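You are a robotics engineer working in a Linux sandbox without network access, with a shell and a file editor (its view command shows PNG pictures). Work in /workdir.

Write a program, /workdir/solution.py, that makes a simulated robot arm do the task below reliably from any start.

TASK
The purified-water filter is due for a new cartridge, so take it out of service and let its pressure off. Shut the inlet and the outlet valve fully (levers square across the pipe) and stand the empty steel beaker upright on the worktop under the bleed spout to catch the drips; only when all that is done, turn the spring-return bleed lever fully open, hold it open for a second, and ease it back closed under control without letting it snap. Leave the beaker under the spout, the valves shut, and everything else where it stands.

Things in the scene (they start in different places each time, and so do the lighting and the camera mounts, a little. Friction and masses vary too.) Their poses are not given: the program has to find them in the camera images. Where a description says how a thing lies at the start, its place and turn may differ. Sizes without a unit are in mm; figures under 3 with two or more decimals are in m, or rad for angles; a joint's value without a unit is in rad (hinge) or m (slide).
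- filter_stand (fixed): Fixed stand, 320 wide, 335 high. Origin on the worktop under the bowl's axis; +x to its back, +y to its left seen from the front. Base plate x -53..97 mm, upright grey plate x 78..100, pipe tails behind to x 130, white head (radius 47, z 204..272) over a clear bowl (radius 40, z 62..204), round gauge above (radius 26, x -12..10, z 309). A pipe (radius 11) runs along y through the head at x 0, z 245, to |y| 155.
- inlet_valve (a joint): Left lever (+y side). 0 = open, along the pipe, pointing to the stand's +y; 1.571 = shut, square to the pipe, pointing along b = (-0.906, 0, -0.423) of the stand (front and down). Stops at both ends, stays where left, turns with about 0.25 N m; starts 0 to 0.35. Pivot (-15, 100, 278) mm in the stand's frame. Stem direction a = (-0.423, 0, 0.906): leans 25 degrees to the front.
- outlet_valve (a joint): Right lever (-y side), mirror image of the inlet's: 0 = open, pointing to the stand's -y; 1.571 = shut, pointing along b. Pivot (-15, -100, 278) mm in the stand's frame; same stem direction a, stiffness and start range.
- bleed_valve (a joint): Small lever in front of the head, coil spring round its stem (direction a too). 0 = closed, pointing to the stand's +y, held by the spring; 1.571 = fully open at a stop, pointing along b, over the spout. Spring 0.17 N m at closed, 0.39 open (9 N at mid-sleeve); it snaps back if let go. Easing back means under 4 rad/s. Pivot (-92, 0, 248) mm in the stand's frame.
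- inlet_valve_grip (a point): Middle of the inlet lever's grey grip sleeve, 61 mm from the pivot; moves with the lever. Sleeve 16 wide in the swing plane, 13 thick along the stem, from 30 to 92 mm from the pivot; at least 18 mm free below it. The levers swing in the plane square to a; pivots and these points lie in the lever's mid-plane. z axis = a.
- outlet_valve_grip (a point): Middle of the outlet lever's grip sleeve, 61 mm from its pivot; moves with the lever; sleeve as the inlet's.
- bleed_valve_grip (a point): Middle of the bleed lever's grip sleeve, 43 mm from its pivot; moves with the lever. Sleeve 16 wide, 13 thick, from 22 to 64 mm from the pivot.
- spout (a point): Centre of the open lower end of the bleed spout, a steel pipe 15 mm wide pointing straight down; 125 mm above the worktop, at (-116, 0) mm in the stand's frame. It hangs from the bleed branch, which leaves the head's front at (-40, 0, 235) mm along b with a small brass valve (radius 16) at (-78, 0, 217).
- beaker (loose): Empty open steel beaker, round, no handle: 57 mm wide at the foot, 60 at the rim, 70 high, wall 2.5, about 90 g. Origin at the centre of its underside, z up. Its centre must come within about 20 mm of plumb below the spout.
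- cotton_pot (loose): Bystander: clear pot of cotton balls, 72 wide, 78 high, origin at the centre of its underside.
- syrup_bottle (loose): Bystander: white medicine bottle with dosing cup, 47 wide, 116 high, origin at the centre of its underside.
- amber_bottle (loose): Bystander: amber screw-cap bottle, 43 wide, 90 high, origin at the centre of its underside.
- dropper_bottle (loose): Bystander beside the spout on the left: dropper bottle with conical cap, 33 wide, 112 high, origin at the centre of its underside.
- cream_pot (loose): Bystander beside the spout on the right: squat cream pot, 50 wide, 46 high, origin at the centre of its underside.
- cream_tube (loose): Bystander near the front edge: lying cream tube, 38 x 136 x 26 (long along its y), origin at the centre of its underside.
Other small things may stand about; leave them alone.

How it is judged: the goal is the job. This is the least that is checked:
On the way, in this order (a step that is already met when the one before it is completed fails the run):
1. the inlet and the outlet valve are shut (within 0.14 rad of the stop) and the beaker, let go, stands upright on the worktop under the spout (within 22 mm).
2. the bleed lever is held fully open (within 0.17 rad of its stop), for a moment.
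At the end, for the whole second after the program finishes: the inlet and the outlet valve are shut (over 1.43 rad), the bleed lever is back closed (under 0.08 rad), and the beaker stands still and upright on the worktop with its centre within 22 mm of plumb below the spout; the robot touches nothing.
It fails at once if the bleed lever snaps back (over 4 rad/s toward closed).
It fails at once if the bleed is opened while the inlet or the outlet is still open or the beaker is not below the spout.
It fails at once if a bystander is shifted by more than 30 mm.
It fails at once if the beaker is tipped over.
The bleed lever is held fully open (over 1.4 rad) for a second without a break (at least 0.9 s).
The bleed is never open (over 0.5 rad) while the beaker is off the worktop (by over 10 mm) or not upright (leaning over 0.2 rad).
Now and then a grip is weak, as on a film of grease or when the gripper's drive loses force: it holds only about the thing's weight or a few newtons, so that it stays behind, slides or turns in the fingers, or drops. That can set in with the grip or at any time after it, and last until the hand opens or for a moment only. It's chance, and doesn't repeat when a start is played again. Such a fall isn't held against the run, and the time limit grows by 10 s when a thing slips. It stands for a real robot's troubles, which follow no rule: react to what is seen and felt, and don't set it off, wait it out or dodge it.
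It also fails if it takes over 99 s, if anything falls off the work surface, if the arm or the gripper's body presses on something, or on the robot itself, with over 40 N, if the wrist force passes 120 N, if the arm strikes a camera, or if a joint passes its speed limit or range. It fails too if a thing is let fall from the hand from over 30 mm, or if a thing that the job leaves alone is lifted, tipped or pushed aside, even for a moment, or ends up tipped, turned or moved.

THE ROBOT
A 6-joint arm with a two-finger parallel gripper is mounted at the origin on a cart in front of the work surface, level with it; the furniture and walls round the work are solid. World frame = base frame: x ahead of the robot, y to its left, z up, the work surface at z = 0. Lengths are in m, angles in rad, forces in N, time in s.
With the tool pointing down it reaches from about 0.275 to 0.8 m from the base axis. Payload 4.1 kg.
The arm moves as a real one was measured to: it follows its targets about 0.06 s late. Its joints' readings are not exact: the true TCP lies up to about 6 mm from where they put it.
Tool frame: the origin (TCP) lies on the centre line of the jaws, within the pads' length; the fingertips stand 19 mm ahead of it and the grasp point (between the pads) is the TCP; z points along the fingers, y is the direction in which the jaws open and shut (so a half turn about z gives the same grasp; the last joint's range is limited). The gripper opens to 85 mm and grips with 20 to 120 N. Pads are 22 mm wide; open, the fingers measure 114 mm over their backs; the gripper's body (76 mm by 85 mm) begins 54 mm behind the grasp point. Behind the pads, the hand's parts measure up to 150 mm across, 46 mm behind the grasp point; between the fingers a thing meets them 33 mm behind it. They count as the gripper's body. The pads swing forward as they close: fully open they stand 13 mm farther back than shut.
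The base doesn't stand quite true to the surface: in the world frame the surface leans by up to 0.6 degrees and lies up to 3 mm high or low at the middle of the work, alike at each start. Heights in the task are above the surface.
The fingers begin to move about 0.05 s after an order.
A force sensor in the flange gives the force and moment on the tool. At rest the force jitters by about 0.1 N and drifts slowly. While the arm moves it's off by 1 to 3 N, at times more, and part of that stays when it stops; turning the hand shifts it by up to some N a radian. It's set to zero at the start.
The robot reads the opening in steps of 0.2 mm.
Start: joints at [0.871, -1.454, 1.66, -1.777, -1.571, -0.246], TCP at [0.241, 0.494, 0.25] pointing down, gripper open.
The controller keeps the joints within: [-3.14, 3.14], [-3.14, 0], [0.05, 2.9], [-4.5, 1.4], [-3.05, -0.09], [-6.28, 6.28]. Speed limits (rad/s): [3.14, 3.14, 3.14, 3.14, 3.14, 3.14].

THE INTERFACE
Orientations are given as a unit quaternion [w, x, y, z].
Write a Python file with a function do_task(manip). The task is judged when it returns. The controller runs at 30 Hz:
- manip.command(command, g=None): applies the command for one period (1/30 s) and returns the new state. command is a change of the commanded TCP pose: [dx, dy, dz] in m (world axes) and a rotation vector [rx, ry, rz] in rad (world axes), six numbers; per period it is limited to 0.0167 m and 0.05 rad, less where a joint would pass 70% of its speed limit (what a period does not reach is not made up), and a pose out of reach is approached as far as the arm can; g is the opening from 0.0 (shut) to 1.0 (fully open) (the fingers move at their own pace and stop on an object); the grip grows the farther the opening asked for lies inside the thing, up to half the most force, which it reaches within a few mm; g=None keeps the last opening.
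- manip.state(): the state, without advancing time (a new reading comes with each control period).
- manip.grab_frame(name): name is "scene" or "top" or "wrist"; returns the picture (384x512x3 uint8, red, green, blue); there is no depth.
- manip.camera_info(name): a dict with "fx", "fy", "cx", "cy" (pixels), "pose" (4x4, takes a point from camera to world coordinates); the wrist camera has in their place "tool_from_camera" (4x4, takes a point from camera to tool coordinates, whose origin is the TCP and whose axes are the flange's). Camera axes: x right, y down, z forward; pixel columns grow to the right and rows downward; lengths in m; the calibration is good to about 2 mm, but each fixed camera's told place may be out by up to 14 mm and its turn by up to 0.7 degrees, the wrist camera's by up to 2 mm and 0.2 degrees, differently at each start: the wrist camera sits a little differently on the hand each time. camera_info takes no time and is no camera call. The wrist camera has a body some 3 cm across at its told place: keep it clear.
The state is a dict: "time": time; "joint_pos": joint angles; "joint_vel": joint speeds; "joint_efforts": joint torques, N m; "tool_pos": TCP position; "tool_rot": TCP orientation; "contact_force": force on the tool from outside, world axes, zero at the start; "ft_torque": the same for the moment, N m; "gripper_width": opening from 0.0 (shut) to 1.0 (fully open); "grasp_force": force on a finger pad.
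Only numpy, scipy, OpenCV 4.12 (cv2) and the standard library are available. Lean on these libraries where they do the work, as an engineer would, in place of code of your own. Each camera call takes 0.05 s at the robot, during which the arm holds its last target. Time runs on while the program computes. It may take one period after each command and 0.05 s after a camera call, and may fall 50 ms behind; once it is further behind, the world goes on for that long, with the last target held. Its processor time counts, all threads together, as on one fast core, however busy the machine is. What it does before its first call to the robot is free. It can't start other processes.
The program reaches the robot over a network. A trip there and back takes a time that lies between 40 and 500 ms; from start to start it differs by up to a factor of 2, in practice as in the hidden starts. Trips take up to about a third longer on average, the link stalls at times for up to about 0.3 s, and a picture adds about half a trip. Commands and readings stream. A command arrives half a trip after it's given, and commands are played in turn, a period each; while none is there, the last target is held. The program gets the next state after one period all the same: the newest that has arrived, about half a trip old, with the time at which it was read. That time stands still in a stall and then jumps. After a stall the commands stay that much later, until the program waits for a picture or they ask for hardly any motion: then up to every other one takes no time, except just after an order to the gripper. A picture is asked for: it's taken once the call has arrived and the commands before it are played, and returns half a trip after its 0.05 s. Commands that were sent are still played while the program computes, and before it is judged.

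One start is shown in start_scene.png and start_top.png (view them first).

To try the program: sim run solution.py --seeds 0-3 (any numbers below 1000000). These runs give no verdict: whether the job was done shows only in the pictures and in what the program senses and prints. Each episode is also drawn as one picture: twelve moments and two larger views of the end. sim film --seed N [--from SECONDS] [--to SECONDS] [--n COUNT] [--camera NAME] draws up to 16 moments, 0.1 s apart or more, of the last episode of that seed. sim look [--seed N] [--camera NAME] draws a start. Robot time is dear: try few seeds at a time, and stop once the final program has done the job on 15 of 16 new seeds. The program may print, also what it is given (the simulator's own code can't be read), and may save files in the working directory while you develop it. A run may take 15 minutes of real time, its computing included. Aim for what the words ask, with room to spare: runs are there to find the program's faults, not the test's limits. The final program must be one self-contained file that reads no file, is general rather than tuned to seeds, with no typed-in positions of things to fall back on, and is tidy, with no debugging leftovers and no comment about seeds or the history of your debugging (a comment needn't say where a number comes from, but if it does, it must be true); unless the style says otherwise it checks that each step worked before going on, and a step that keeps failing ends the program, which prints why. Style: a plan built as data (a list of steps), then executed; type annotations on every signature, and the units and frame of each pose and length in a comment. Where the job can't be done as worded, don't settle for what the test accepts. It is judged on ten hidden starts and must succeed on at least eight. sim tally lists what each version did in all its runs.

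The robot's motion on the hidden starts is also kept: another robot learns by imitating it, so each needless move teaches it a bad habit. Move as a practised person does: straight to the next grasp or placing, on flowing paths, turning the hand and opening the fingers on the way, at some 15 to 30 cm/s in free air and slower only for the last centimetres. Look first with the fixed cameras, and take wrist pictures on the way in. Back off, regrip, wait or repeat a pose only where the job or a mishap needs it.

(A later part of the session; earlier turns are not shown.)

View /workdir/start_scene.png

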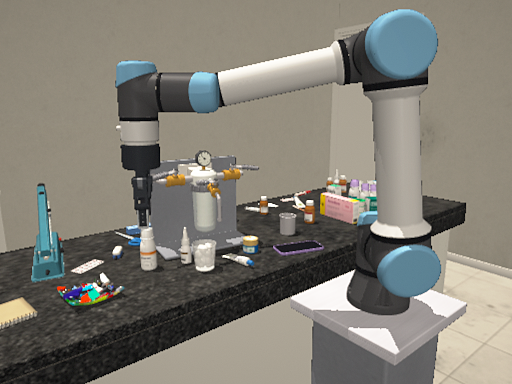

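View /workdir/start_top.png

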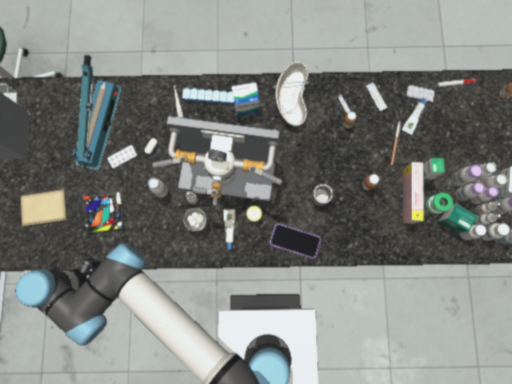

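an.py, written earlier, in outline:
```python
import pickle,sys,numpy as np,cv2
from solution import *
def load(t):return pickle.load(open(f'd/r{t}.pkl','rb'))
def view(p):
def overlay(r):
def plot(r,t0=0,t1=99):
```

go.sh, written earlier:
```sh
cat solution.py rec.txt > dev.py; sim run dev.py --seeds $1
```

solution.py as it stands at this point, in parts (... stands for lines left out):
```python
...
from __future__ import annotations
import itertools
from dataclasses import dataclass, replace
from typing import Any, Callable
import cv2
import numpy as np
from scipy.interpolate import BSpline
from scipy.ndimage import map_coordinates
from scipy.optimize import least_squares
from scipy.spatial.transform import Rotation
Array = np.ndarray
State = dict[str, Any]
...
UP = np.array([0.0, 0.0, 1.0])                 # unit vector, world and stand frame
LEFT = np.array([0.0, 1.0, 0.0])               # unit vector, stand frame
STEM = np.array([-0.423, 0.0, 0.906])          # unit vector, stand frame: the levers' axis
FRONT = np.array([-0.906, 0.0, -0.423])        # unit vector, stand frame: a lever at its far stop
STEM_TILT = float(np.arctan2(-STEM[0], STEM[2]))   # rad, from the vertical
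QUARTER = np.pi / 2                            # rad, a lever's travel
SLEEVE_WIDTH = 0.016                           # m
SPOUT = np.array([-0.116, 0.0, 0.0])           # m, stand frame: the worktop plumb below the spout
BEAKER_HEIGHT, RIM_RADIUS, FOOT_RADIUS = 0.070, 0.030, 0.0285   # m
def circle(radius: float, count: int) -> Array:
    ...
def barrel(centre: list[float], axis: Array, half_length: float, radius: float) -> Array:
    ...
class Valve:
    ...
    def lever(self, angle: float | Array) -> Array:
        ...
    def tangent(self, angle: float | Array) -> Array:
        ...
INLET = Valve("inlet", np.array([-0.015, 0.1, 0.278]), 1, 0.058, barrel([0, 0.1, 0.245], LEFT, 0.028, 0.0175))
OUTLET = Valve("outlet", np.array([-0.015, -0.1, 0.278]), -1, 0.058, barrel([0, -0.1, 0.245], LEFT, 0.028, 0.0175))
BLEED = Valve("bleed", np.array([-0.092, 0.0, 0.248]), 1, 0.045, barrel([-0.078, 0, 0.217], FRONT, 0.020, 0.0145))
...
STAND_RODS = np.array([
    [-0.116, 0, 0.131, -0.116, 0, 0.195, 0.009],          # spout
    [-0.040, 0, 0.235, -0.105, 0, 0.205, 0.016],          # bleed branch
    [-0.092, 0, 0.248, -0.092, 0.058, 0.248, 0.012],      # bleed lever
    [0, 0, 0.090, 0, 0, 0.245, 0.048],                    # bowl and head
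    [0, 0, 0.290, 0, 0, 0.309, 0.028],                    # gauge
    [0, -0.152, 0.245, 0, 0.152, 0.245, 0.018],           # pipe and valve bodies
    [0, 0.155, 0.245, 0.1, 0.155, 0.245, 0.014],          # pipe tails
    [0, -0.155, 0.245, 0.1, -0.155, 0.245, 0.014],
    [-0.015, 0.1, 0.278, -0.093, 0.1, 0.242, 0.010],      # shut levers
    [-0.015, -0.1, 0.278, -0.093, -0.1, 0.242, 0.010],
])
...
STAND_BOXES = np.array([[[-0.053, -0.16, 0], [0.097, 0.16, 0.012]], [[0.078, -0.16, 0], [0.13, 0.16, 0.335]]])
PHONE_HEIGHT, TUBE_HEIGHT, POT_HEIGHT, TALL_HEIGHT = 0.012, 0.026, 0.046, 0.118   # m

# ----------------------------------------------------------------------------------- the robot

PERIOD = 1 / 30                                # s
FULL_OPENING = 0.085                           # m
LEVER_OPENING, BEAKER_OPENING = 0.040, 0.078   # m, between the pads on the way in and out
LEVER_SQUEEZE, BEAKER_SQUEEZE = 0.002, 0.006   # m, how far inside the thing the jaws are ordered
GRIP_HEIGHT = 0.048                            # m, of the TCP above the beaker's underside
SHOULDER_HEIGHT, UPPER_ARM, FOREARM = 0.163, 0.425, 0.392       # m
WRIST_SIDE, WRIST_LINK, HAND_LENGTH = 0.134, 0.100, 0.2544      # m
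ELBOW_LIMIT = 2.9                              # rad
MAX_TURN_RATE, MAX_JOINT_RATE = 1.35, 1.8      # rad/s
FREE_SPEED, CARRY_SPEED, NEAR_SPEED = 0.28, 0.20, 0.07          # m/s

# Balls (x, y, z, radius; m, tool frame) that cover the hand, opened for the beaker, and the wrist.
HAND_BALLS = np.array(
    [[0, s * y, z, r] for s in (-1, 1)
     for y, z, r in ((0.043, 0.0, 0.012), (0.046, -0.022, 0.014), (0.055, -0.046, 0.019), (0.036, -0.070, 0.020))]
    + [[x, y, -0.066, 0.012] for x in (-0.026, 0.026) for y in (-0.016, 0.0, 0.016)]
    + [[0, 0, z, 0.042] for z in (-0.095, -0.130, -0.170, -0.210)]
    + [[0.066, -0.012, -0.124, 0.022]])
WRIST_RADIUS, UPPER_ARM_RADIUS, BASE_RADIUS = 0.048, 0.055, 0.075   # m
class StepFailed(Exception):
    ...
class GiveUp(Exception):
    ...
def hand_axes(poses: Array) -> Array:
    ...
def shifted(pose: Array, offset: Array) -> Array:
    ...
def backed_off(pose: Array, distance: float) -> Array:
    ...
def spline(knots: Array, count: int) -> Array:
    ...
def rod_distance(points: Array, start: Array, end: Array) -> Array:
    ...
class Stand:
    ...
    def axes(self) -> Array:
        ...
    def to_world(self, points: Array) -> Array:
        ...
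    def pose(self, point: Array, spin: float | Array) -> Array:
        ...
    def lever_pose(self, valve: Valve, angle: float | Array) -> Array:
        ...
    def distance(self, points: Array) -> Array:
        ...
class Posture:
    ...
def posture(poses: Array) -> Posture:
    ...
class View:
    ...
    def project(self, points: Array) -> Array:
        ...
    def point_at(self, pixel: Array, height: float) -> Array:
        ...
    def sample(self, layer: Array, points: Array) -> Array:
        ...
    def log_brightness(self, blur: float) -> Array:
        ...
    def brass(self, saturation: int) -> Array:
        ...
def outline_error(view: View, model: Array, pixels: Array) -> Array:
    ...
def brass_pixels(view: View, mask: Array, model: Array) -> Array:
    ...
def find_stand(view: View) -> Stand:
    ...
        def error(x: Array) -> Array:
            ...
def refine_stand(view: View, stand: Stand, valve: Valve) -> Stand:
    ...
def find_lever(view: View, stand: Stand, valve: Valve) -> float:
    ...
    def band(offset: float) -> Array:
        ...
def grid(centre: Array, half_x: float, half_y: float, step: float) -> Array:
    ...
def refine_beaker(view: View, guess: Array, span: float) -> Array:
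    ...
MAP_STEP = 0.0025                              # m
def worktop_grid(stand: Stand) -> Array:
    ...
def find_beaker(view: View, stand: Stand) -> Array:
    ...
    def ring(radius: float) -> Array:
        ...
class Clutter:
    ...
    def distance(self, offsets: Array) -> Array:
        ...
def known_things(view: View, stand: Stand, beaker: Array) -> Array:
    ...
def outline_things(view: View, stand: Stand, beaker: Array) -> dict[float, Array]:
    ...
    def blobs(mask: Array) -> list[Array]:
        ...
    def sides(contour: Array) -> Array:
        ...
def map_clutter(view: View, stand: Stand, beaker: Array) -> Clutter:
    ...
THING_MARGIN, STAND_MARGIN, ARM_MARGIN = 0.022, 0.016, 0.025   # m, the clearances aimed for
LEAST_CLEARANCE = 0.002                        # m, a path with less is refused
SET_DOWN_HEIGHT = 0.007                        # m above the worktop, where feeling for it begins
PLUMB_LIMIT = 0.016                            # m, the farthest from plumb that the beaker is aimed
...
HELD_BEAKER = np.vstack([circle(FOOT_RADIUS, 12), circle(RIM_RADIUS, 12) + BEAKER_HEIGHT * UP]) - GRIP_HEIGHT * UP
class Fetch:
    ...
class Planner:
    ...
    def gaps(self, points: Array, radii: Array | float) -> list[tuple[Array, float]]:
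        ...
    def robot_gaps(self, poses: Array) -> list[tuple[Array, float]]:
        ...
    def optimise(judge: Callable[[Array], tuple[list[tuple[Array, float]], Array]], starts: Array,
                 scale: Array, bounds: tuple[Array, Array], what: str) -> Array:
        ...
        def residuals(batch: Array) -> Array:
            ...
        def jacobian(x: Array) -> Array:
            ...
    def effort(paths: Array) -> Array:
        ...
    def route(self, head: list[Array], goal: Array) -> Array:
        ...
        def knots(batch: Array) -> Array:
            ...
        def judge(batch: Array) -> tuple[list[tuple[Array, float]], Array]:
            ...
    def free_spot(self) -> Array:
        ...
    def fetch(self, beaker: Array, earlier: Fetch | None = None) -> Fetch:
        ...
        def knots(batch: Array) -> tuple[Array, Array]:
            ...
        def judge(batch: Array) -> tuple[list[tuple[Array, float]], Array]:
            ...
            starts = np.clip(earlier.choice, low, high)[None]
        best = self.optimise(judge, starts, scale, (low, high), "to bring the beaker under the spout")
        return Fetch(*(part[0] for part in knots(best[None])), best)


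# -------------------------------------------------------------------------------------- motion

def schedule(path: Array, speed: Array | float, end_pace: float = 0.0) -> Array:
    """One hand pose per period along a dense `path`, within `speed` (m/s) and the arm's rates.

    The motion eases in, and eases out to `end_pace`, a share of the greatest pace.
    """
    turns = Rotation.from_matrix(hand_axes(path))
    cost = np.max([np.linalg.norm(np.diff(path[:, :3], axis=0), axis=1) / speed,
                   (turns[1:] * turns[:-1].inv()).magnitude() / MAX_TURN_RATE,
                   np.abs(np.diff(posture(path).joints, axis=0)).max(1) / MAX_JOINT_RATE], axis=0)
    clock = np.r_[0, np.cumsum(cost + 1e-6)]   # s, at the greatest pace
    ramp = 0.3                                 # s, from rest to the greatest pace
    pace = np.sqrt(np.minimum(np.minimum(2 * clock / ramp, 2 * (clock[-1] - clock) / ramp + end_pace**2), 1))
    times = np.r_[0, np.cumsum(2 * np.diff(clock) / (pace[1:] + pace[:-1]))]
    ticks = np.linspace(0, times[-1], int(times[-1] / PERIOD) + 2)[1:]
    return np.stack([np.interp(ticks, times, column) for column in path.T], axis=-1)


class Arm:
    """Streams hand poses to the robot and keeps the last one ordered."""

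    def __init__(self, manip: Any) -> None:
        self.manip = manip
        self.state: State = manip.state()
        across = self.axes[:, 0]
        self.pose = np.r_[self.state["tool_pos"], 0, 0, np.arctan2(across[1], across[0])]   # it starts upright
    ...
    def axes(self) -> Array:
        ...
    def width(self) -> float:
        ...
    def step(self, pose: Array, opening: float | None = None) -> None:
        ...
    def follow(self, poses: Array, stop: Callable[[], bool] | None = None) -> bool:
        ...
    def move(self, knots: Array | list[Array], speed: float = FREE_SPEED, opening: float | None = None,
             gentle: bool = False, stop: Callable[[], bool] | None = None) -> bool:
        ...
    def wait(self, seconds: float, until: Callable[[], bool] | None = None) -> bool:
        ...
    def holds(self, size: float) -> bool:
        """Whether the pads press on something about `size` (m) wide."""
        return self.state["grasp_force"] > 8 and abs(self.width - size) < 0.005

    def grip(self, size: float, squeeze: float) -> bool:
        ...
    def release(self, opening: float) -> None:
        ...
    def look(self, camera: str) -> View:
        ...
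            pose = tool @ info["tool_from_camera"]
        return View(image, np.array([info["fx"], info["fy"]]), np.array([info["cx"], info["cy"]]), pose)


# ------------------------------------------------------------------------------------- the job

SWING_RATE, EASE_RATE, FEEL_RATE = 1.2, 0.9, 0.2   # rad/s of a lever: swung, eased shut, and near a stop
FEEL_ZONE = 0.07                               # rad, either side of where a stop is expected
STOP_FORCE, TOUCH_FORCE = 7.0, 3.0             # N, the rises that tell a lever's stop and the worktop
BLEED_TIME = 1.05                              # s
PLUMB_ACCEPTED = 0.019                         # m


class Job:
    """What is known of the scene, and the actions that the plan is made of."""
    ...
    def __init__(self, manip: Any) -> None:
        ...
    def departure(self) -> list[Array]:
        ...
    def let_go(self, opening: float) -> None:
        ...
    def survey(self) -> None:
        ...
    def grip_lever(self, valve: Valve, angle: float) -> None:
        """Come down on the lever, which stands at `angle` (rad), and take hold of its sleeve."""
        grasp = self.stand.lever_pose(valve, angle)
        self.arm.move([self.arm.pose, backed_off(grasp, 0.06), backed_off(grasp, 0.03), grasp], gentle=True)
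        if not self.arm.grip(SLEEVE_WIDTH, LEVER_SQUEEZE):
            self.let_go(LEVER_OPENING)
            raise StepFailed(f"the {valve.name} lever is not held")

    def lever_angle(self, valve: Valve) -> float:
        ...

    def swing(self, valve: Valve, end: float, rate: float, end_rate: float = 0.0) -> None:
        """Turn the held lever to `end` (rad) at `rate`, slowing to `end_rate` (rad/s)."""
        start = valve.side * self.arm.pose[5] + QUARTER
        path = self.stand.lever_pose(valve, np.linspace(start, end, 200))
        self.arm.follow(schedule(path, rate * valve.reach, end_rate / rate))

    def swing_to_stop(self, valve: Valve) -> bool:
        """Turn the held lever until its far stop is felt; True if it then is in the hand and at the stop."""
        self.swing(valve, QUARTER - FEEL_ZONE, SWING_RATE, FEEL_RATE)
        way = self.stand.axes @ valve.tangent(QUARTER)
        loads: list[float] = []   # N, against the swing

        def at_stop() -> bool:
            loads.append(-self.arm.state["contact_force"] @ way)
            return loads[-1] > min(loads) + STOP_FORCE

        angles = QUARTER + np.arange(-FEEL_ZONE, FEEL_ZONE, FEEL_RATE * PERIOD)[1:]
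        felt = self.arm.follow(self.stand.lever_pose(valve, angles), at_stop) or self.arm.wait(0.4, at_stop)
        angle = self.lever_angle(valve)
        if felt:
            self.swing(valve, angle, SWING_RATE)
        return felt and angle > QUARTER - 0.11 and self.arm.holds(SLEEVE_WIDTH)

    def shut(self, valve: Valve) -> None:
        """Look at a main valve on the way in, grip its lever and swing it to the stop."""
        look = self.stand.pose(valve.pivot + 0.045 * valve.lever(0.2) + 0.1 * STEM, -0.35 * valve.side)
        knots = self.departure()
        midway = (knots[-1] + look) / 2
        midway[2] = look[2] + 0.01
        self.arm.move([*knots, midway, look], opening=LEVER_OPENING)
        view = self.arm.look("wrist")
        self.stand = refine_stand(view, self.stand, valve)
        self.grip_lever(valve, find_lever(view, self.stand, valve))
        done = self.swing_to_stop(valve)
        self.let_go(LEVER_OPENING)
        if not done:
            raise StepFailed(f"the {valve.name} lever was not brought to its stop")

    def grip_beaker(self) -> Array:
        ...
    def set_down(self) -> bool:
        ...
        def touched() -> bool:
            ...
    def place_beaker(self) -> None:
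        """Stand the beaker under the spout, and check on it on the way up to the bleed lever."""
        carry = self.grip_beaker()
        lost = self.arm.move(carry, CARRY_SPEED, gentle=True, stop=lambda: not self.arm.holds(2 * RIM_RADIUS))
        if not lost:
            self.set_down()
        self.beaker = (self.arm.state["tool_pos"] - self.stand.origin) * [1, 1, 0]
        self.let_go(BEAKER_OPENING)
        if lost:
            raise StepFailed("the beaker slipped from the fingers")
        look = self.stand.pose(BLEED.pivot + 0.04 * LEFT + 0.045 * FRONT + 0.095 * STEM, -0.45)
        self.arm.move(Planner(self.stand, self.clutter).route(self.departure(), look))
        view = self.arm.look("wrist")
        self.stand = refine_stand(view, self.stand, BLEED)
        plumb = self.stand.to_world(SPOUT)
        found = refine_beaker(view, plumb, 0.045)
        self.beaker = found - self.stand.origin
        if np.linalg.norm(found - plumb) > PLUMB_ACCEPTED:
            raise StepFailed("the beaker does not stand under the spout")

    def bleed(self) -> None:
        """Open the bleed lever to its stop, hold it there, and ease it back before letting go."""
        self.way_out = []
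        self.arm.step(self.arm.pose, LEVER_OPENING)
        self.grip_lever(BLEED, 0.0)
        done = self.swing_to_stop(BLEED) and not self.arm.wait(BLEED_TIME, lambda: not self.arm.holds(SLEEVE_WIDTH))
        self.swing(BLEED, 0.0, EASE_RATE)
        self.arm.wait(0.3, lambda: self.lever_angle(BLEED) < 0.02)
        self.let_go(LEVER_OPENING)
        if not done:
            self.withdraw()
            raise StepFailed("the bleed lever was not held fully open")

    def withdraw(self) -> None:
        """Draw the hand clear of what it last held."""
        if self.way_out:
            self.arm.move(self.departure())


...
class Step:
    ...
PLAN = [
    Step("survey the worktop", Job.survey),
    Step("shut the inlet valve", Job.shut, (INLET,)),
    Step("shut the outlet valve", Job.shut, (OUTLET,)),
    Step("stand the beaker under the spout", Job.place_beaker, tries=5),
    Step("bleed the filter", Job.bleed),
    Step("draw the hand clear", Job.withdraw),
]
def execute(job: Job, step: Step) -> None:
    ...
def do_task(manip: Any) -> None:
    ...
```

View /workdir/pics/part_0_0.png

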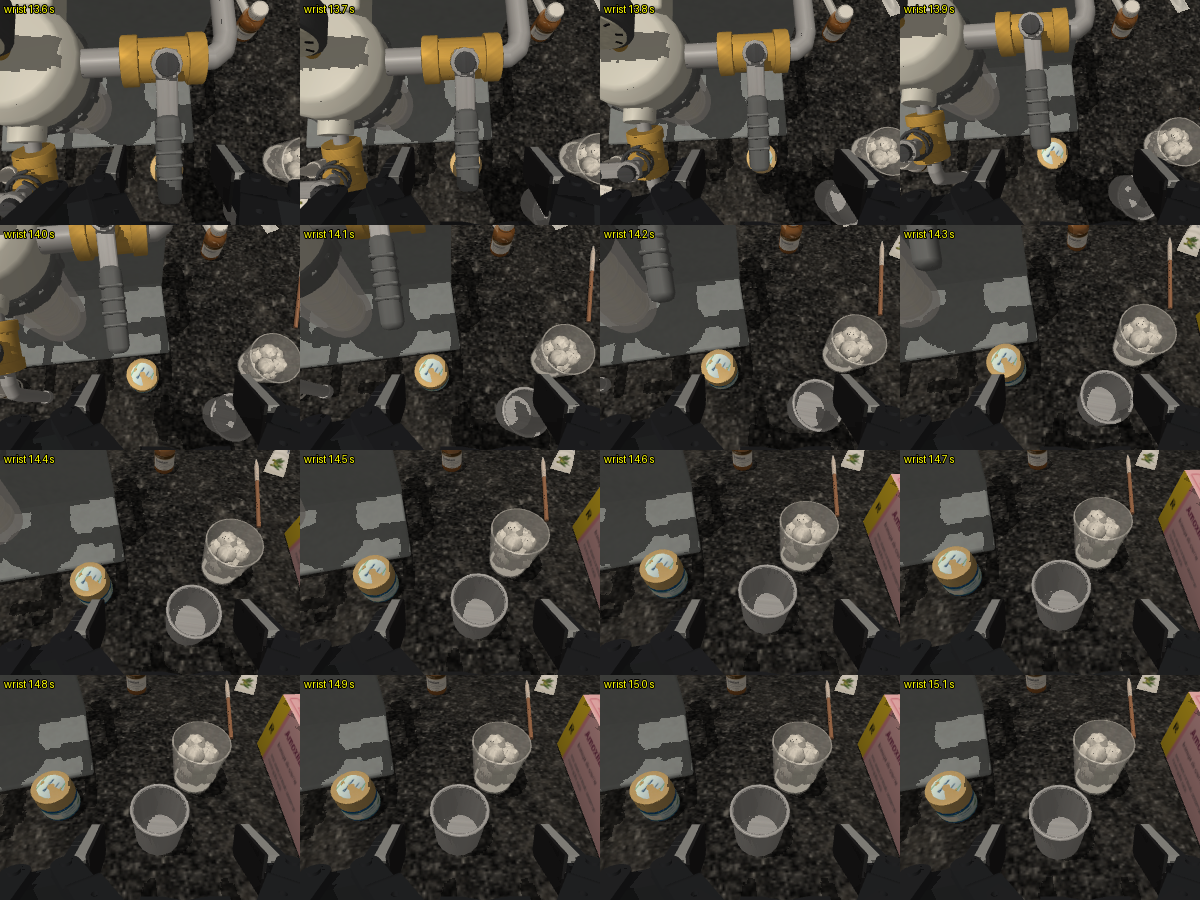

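```bash
cd /workdir; python - <<'E'
s=open('solution.py').read()
a=s.index('def schedule');b=s.index('class Arm:')
s=s[:a]+'''def schedule(path: Array, speed: Array | float, end_pace: float = 0.0) -> Array:
    """One hand pose per period along a dense `path`, within `speed` (m/s) and the arm's rates.

    The motion eases in, slows for bends, and eases out to `end_pace`, a share of the greatest pace.
    """
    steps = np.diff(path[:, :3], axis=0)
    turns = Rotation.from_matrix(hand_axes(path))
    cost = 1e-6 + np.max([np.linalg.norm(steps, axis=1) / speed,
                          (turns[1:] * turns[:-1].inv()).magnitude() / MAX_TURN_RATE,
                          np.abs(np.diff(posture(path).joints, axis=0)).max(1) / MAX_JOINT_RATE], axis=0)
    clock = np.r_[0, np.cumsum(cost)]   # s, at the greatest pace
    swerve = np.linalg.norm(np.diff(steps / cost[:, None], axis=0), axis=1) / cost[1:]   # m/s^2, at that pace
    limit = np.r_[0, np.minimum(MAX_SWERVE / (swerve + 1e-6), 1), end_pace**2]          # of the pace, squared
    pace = np.sqrt((limit + 2 * np.abs(clock[:, None] - clock) / RAMP_TIME).min(1))
    times = np.r_[0, np.cumsum(2 * cost / (pace[1:] + pace[:-1]))]
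    ticks = np.linspace(0, times[-1], int(times[-1] / PERIOD) + 2)[1:]
    return np.stack([np.interp(ticks, times, column) for column in path.T], axis=-1)


'''+s[b:]
s=s.replace("0.07          # m/s\n","0.07          # m/s\nMAX_SWERVE = 1.0                               # m/s^2\nRAMP_TIME = 0.3                                # s, from rest to full speed\n")
s=s.replace("LEVER_SQUEEZE, BEAKER_SQUEEZE = 0.002, 0.006 ","LEVER_SQUEEZE, BEAKER_SQUEEZE = 0.0015, 0.012")
s=s.replace("self.arm.move([self.arm.pose, backed_off(grasp, 0.06), backed_off(grasp, 0.03), grasp], gentle=True)\n        if not self.arm.grip(SLEEVE","self.arm.move([self.arm.pose, backed_off(grasp, 0.05), grasp], gentle=True, opening=LEVER_OPENING)\n        if not self.arm.grip(SLEEVE")
s=s.replace("        self.arm.step(self.arm.pose, LEVER_OPENING)\n","")
a=s.index('    def swing_to_stop');b=s.index('    def shut(')
s=s[:a]+'''    def swing_to_stop(self, valve: Valve) -> float | None:
        """Turn the held lever until its far stop is felt; returns that angle (rad), or None if there is none."""
        self.swing(valve, QUARTER - FEEL_ZONE, SWING_RATE, FEEL_RATE)
        way = self.stand.axes @ valve.tangent(QUARTER)
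        loads: list[float] = []   # N, against the swing

        def at_stop() -> bool:
            loads.append(-self.arm.state["contact_force"] @ way)
            return loads[-1] > min(loads) + STOP_FORCE and self.lever_angle(valve) > QUARTER - 1.5 * FEEL_ZONE

        angles = QUARTER + np.arange(-FEEL_ZONE, 2 * FEEL_ZONE, FEEL_RATE * PERIOD)[1:]
        if not (self.arm.follow(self.stand.lever_pose(valve, angles), at_stop) or self.arm.wait(0.4, at_stop)):
            return None
        angle = self.lever_angle(valve)
        self.swing(valve, angle, SWING_RATE)   # takes off what the link's delay has added to the push
        return angle

'''+s[b:]
s=s.replace('''        done = self.swing_to_stop(valve)
        self.let_go(LEVER_OPENING)
        if not done:''','''        stop = self.swing_to_stop(valve)
        self.let_go(LEVER_OPENING)
        if stop is None:''')
a=s.index('        done = self.swing_to_stop(BLEED)');b=s.index('    def withdraw')
s=s[:a]+'''        stop = self.swing_to_stop(BLEED)
        held = stop is not None and not self.arm.wait(BLEED_TIME, lambda: self.arm.width > SLEEVE_WIDTH + 0.005)
        closed = 0.0 if stop is None else min(stop - STOP_GIVE - QUARTER, 0.0)   # rad
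        self.swing(BLEED, closed, EASE_RATE)
        if not self.arm.wait(1.5, lambda: self.lever_angle(BLEED) < closed + 0.03):
            raise GiveUp("the bleed lever does not come back")
        for opening in np.linspace(SLEEVE_WIDTH, SLEEVE_WIDTH + 0.006, 6):   # the spring takes over gently
            self.arm.step(self.arm.pose, opening)
        self.let_go(LEVER_OPENING)
        if not held:
            self.withdraw()
            raise StepFailed("the bleed lever was not held fully open")

'''+s[b:]
s=s.replace("FEEL_ZONE = 0.07                               # rad, either side of where a stop is expected\n","FEEL_ZONE = 0.06                               # rad before a stop is expected, where feeling for it begins\nSTOP_GIVE = 0.02                               # rad, how far the hand turns on before a stop is felt\n")
s=s.replace("stop=lambda: not self.arm.holds(2 * RIM_RADIUS))","stop=lambda: self.arm.width < 2 * FOOT_RADIUS - 0.005)")
s=s.replace("abs(self.width - size) < 0.005","abs(self.width - size) < 0.006")
open('solution.py','w').write(s)
t=open('rec.txt').read().replace("(bool(r),round(s.lever_angle(a[0]),3),","(r and round(r,3),");open('rec.txt','w').write(t)
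E
sh go.sh 1-4
```

```text
seed 1: ran (30.52 s, 0.62 s of it while the program computed)
  peaks (forces smoothed over 0.04 s; joint_speed as a share of its limit): {'wrist_N': 44.19, 'joint_speed': 0.57}
  printed:
    tag 51975
    0.1 find_stand (array([0.632, 0.019, 0.   ]), -0.346)
    3.1 refine_stand ('inlet', array([ 7.2, -9.8, 10.8]), 'z', 10.8)
    3.1 find_lever 0.26
    7.1 swing_to_stop (1.62, 15.3, 54)
    8.9 refine_stand ('outlet', array([-3. , -1.7, -0.4]), 'z', 10.4)
    8.9 find_lever 0.29
    12.5 swing_to_stop (1.579, 15.1, 45)
    14.7 refine_beaker (array([0.521, 0.265, 0.01 ]), array([-0.5, -0.5,  0. ]))
    18.8 set_down (True, array([0.527, 0.047, 0.058]), array([ 0.527,  0.047,  0.055, -0.205,  0.854,  0.   ]))
    20.6 refine_stand ('bleed', array([ 0.8,  2.6, -0.2]), 'z', 10.2)
    20.6 refine_beaker (array([0.529, 0.048, 0.01 ]), array([ 1.5, -1. ,  0. ]))
    24.9 swing_to_stop (1.638, 15.3, 54)
    Done: both valves are shut, the beaker is under the spout and the filter is bled.
seed 2: ran (33.43 s, 0.92 s of it while the program computed)
  peaks (forces smoothed over 0.04 s; joint_speed as a share of its limit): {'wrist_N': 43.83, 'joint_speed': 0.57}
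  printed:
    tag 36696
    0.2 find_stand (array([0.671, 0.042, 0.   ]), -0.104)
    3.4 refine_stand ('inlet', array([-21.8,   0.5,   5.7]), 'z', 5.7)
    3.4 find_lever 0.26
    7.5 swing_to_stop (1.577, 15.3, 51)
    9.6 refine_stand ('outlet', array([-1.3, -1.6,  4.7]), 'z', 10.5)
    9.6 find_lever 0.12
    13.7 swing_to_stop (1.606, 15.3, 60)
    16.1 refine_beaker (array([0.601, 0.302, 0.01 ]), array([ 3. , -1.5,  0. ]))
    21.2 set_down (True, array([0.532, 0.052, 0.057]), array([ 0.532,  0.052,  0.054, -0.046,  0.854,  0.   ]))
    23.2 refine_stand ('bleed', array([-1.9,  3.5,  0.1]), 'z', 10.5)
    23.2 refine_beaker (array([0.532, 0.054, 0.011]), array([ 1.5, -2. ,  0. ]))
    27.6 swing_to_stop (1.624, 15.3, 51)
    Done: both valves are shut, the beaker is under the spout and the filter is bled.
seed 3: ran (31.02 s, 1.34 s of it while the program computed)
  peaks (forces smoothed over 0.04 s; joint_speed as a share of its limit): {'wrist_N': 37.4, 'joint_speed': 0.69}
  printed:
    tag 37732
    0.1 find_stand (array([ 0.632, -0.03 ,  0.   ]), -0.192)
    3.8 refine_stand ('inlet', array([-8.3, 14. ,  9.7]), 'z', 9.7)
    3.8 find_lever 0.1
    7.8 swing_to_stop (1.575, 15.3, 41)
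    9.7 refine_stand ('outlet', array([-3. , -0.2,  1.9]), 'z', 11.5)
    9.7 find_lever 0.2
    13.7 swing_to_stop (1.599, 15.3, 54)
    15.7 refine_beaker (array([ 0.48 , -0.193,  0.012]), array([ 5. , -1.5,  0. ]))
    19.7 set_down (True, array([0.507, 0.006, 0.06 ]), array([0.507, 0.006, 0.059, 0.242, 0.854, 0.   ]))
    21.4 refine_stand ('bleed', array([ 0.6,  2.6, -1.8]), 'z', 9.7)
    21.4 refine_beaker (array([0.509, 0.009, 0.01 ]), array([1.5, 0.5, 0. ]))
    25.6 swing_to_stop (1.607, 15.3, 42)
    Done: both valves are shut, the beaker is under the spout and the filter is bled.
seed 4: ran (32.28 s, 1.36 s of it while the program computed)
  peaks (forces smoothed over 0.04 s; joint_speed as a share of its limit): {'wrist_N': 47.41, 'joint_speed': 0.49}
  printed:
    tag 22751
    0.2 find_stand (array([0.631, 0.059, 0.   ]), -0.414)
    3.7 refine_stand ('inlet', array([8.3, 2.8, 9.6]), 'z', 9.6)
    3.7 find_lever 0.14
    8.2 swing_to_stop (1.599, 15.3, 62)
    10.4 refine_stand ('outlet', array([-0.7, -1.6, -0.5]), 'z', 9.1)
    10.4 find_lever 0.29
    14.1 swing_to_stop (1.585, 15.3, 55)
    16.6 refine_beaker (array([0.572, 0.304, 0.009]), array([-1.5,  2.5,  0. ]))
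    20.7 set_down (True, array([0.532, 0.107, 0.056]), array([ 0.533,  0.107,  0.054, -0.566,  0.806,  0.   ]))
    22.5 refine_stand ('bleed', array([-0.5,  1.8, -0.5]), 'z', 8.6)
    22.5 refine_beaker (array([0.532, 0.107, 0.009]), array([-0.5, -2. ,  0. ]))
    26.8 swing_to_stop (1.619, 15.3, 50)
    Done: both valves are shut, the beaker is under the spout and the filter is bled.
seed 1 drawn, picture: /workdir/pics/film_11_1.png
seed 2 drawn, picture: /workdir/pics/film_11_2.png
seed 3 drawn, picture: /workdir/pics/film_11_3.png
seed 4 drawn, picture: /workdir/pics/film_11_4.png
4 run
```

```bash
cd /workdir; python an.py v 51975 36696 37732 22751; python an.py p 51975 22751; cat > t8.py <<'E'
from an import *
import sys
np.set_printoptions(precision=1,suppress=True,linewidth=200)
# depth of the beaker from its apparent size
for t in sys.argv[1:]:
  r=load(t)
  for e in r['ev']:
    if e[0]!='refine_beaker' or e[3] is None:continue
    v=view(r['pics'][e[1]]);f=e[3];g=cv2.GaussianBlur(v.image.astype('f4').mean(2),(0,0),.6)
    ways=circle(1,72);model=np.vstack([.03*ways+.07*UP,.0285*ways]);idx=cv2.convexHull(v.project(f+model).astype('f4'),returnPoints=False)[:,0]
    H=model[idx];U=v.project(f+H);N=np.roll(U,-1,0)-np.roll(U,1,0);N=N[:,::-1]*[1,-1];N/=np.linalg.norm(N,axis=1)[:,None];N*=np.sign((N*(U-U.mean(0))).sum(1))[:,None]
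    d=np.arange(-4,4.01,.25);prof=cv2.remap(g,(U[:,None]+d[:,None]*N[:,None]).astype('f4'),None,1);off=d[np.argmin(np.gradient(prof,axis=1),axis=1)]
    T=U+off[:,None]*N
    x=least_squares(lambda x:((v.project(x+H)-T)*N).sum(1),f,loss='soft_l1',f_scale=.5,x_scale=.001);print(t,f*1e3,(x.x-f)*1e3,np.median(abs(x.fun)).round(2))
E
python t8.py 28171 51975 36696 37732 22751
```

View /workdir/m.png

View /workdir/m2.png

```text
28171 [ 475.8 -298.9   10.3] [ 4.4 -1.1 -8.7] 0.42
28171 [500.1 -66.9   8.4] [-0.2 -0.3  6.7] 0.66
51975 [520.8 265.4  10.4] [ 2.5 -0.3 -5.5] 0.48
51975 [529.4  48.5  10.2] [-0.3  0.4  6.7] 0.41
36696 [600.7 302.4  10.5] [ 2.9 -0.1 -6.2] 0.51
36696 [532.   53.9  10.5] [ 0.1 -0.3  5.5] 0.5
37732 [ 480.4 -192.7   11.5] [ 4.1  1.7 -8.3] 0.6
37732 [508.6   8.7   9.7] [-0.4  0.1  8.3] 0.54
22751 [572.2 303.7   9.1] [ 0.4 -0.5 -2.6] 0.43
22751 [531.5 106.9   8.6] [-0.5  0.   8. ] 0.45
```

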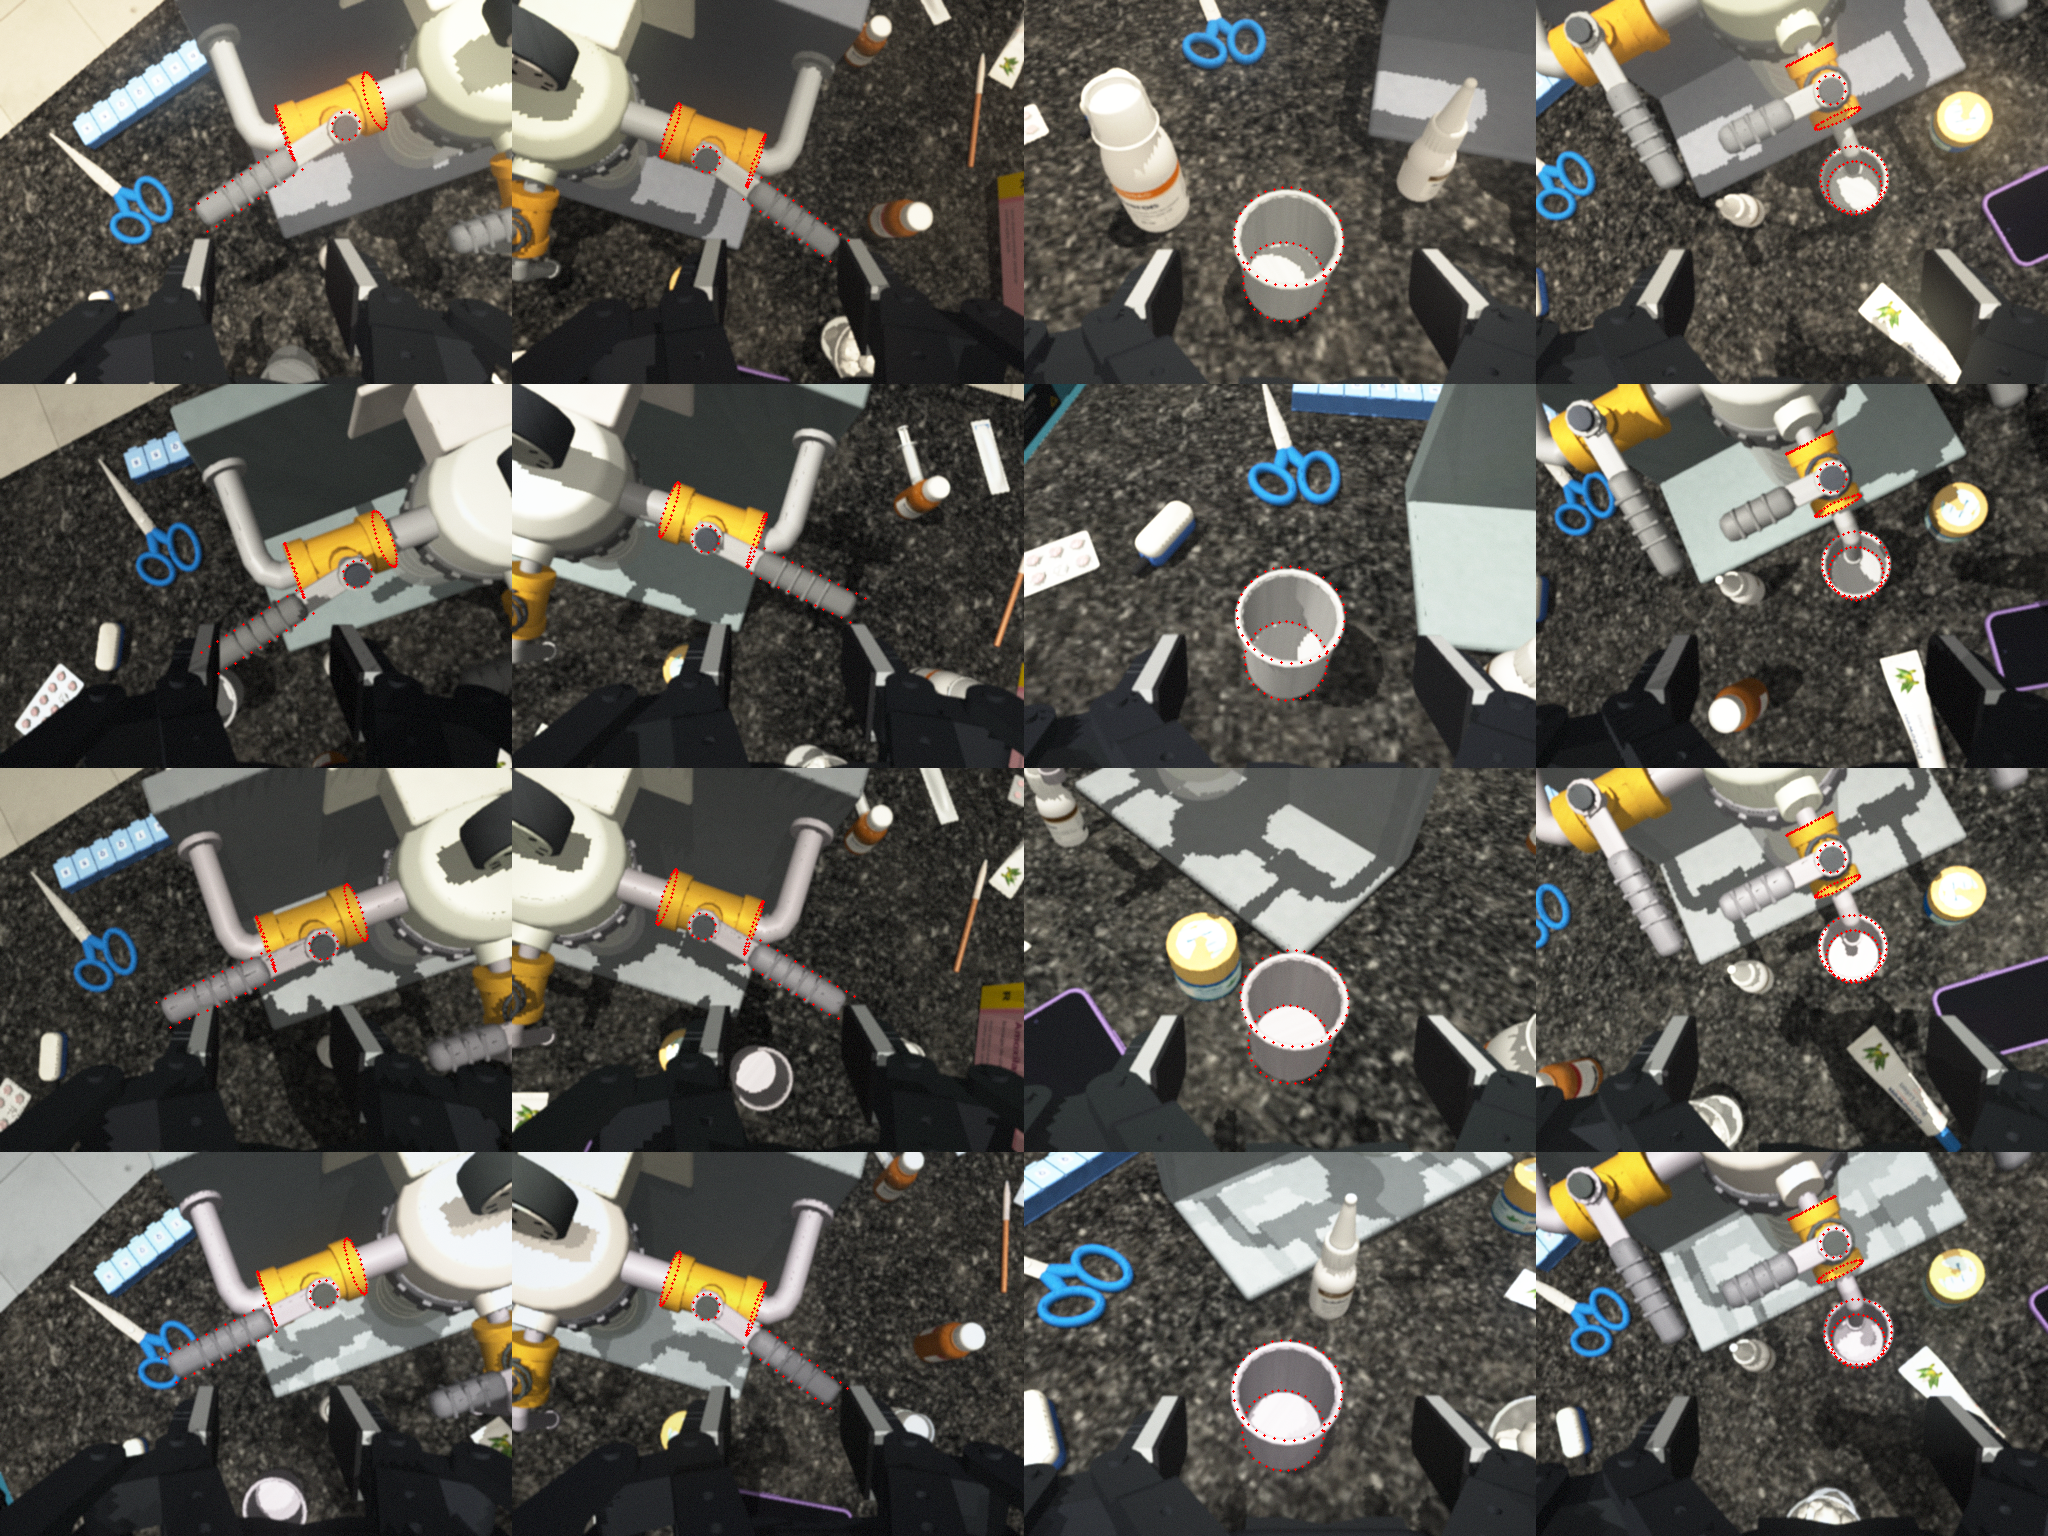

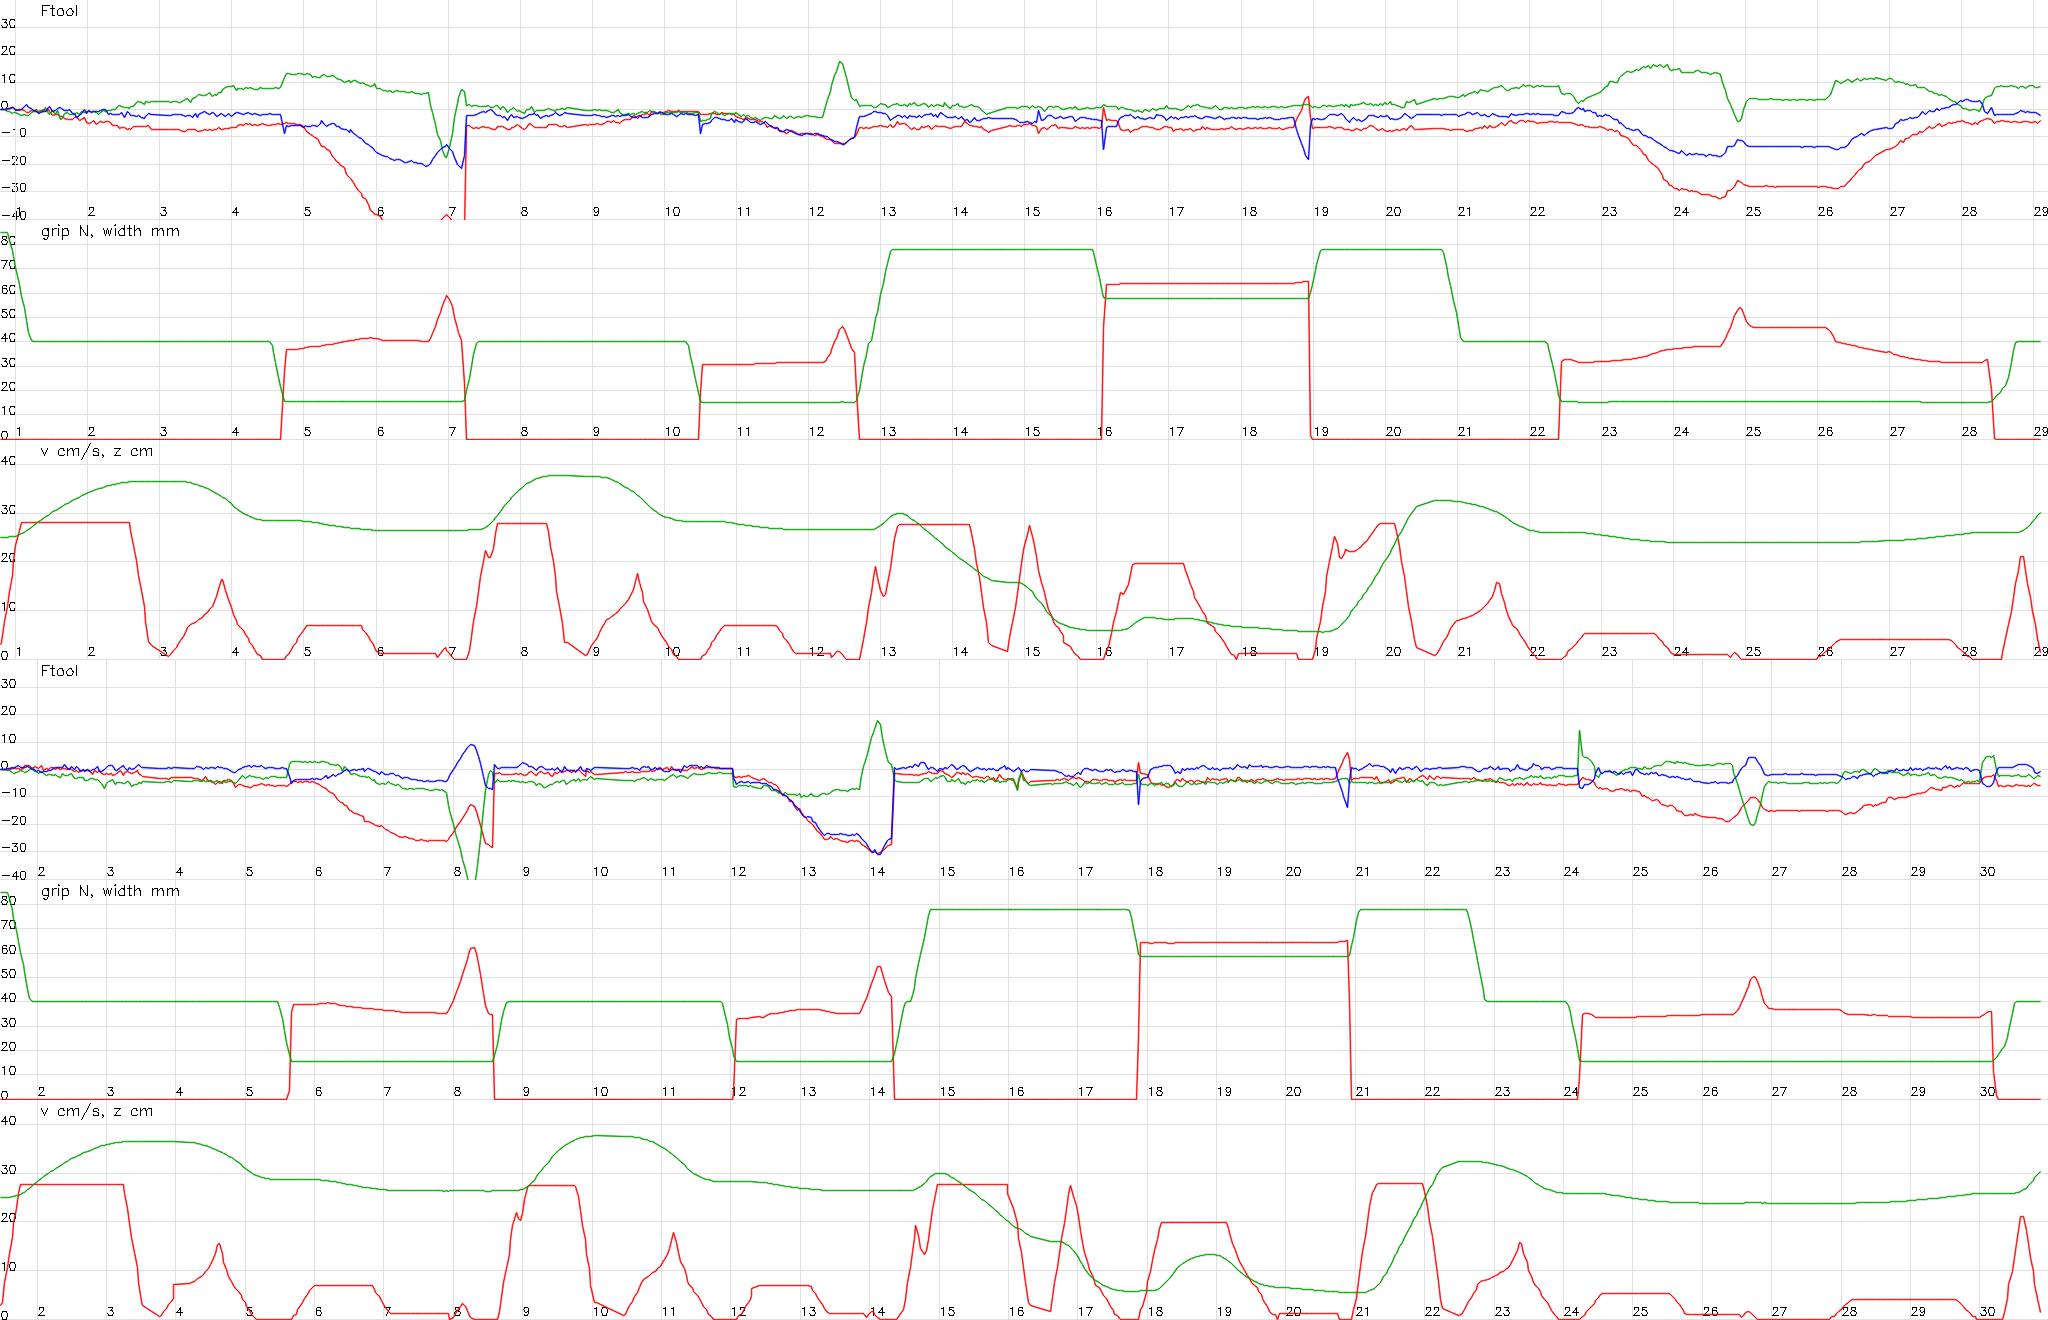

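```bash
cd /workdir; cat solution.py > probe.py; cat >> probe.py <<'E'
def do_task(m):
    a=Arm(m)
    for x,y in((.40,.33),(.44,.05),(.40,-.30)):
        p=np.array([x,y,.05,0,0,.5]);up=shifted(p,.15*UP)
        a.move([a.pose,shifted(a.pose,(.2-a.pose[2])*UP),up,up,p],opening=0.,gentle=True)
        a.move([a.pose,shifted(p,-.015*UP)]);a.wait(.3);f0=a.state['contact_force'][2]
        a.follow(shifted(a.pose,-np.outer(np.arange(0,.025,.0003),UP)),lambda:a.state['contact_force'][2]>f0+3)
        print(x,y,'surface z mm',(a.state['tool_pos'][2]-.019)*1e3)
    a.move([a.pose,up])
E
sim run probe.py --seeds 0
```

```text
seed 0: ran (16.32 s)
  peaks (forces smoothed over 0.04 s; joint_speed as a share of its limit): {'wrist_N': 48.84, 'joint_speed': 0.27}
  printed:
    0.4 0.33 surface z mm 4.023158666507629
    0.44 0.05 surface z mm 2.6671220662239197
    0.4 -0.3 surface z mm 1.0749642612959547
seed 0 drawn, picture: /workdir/pics/film_12_0.png
1 run
```

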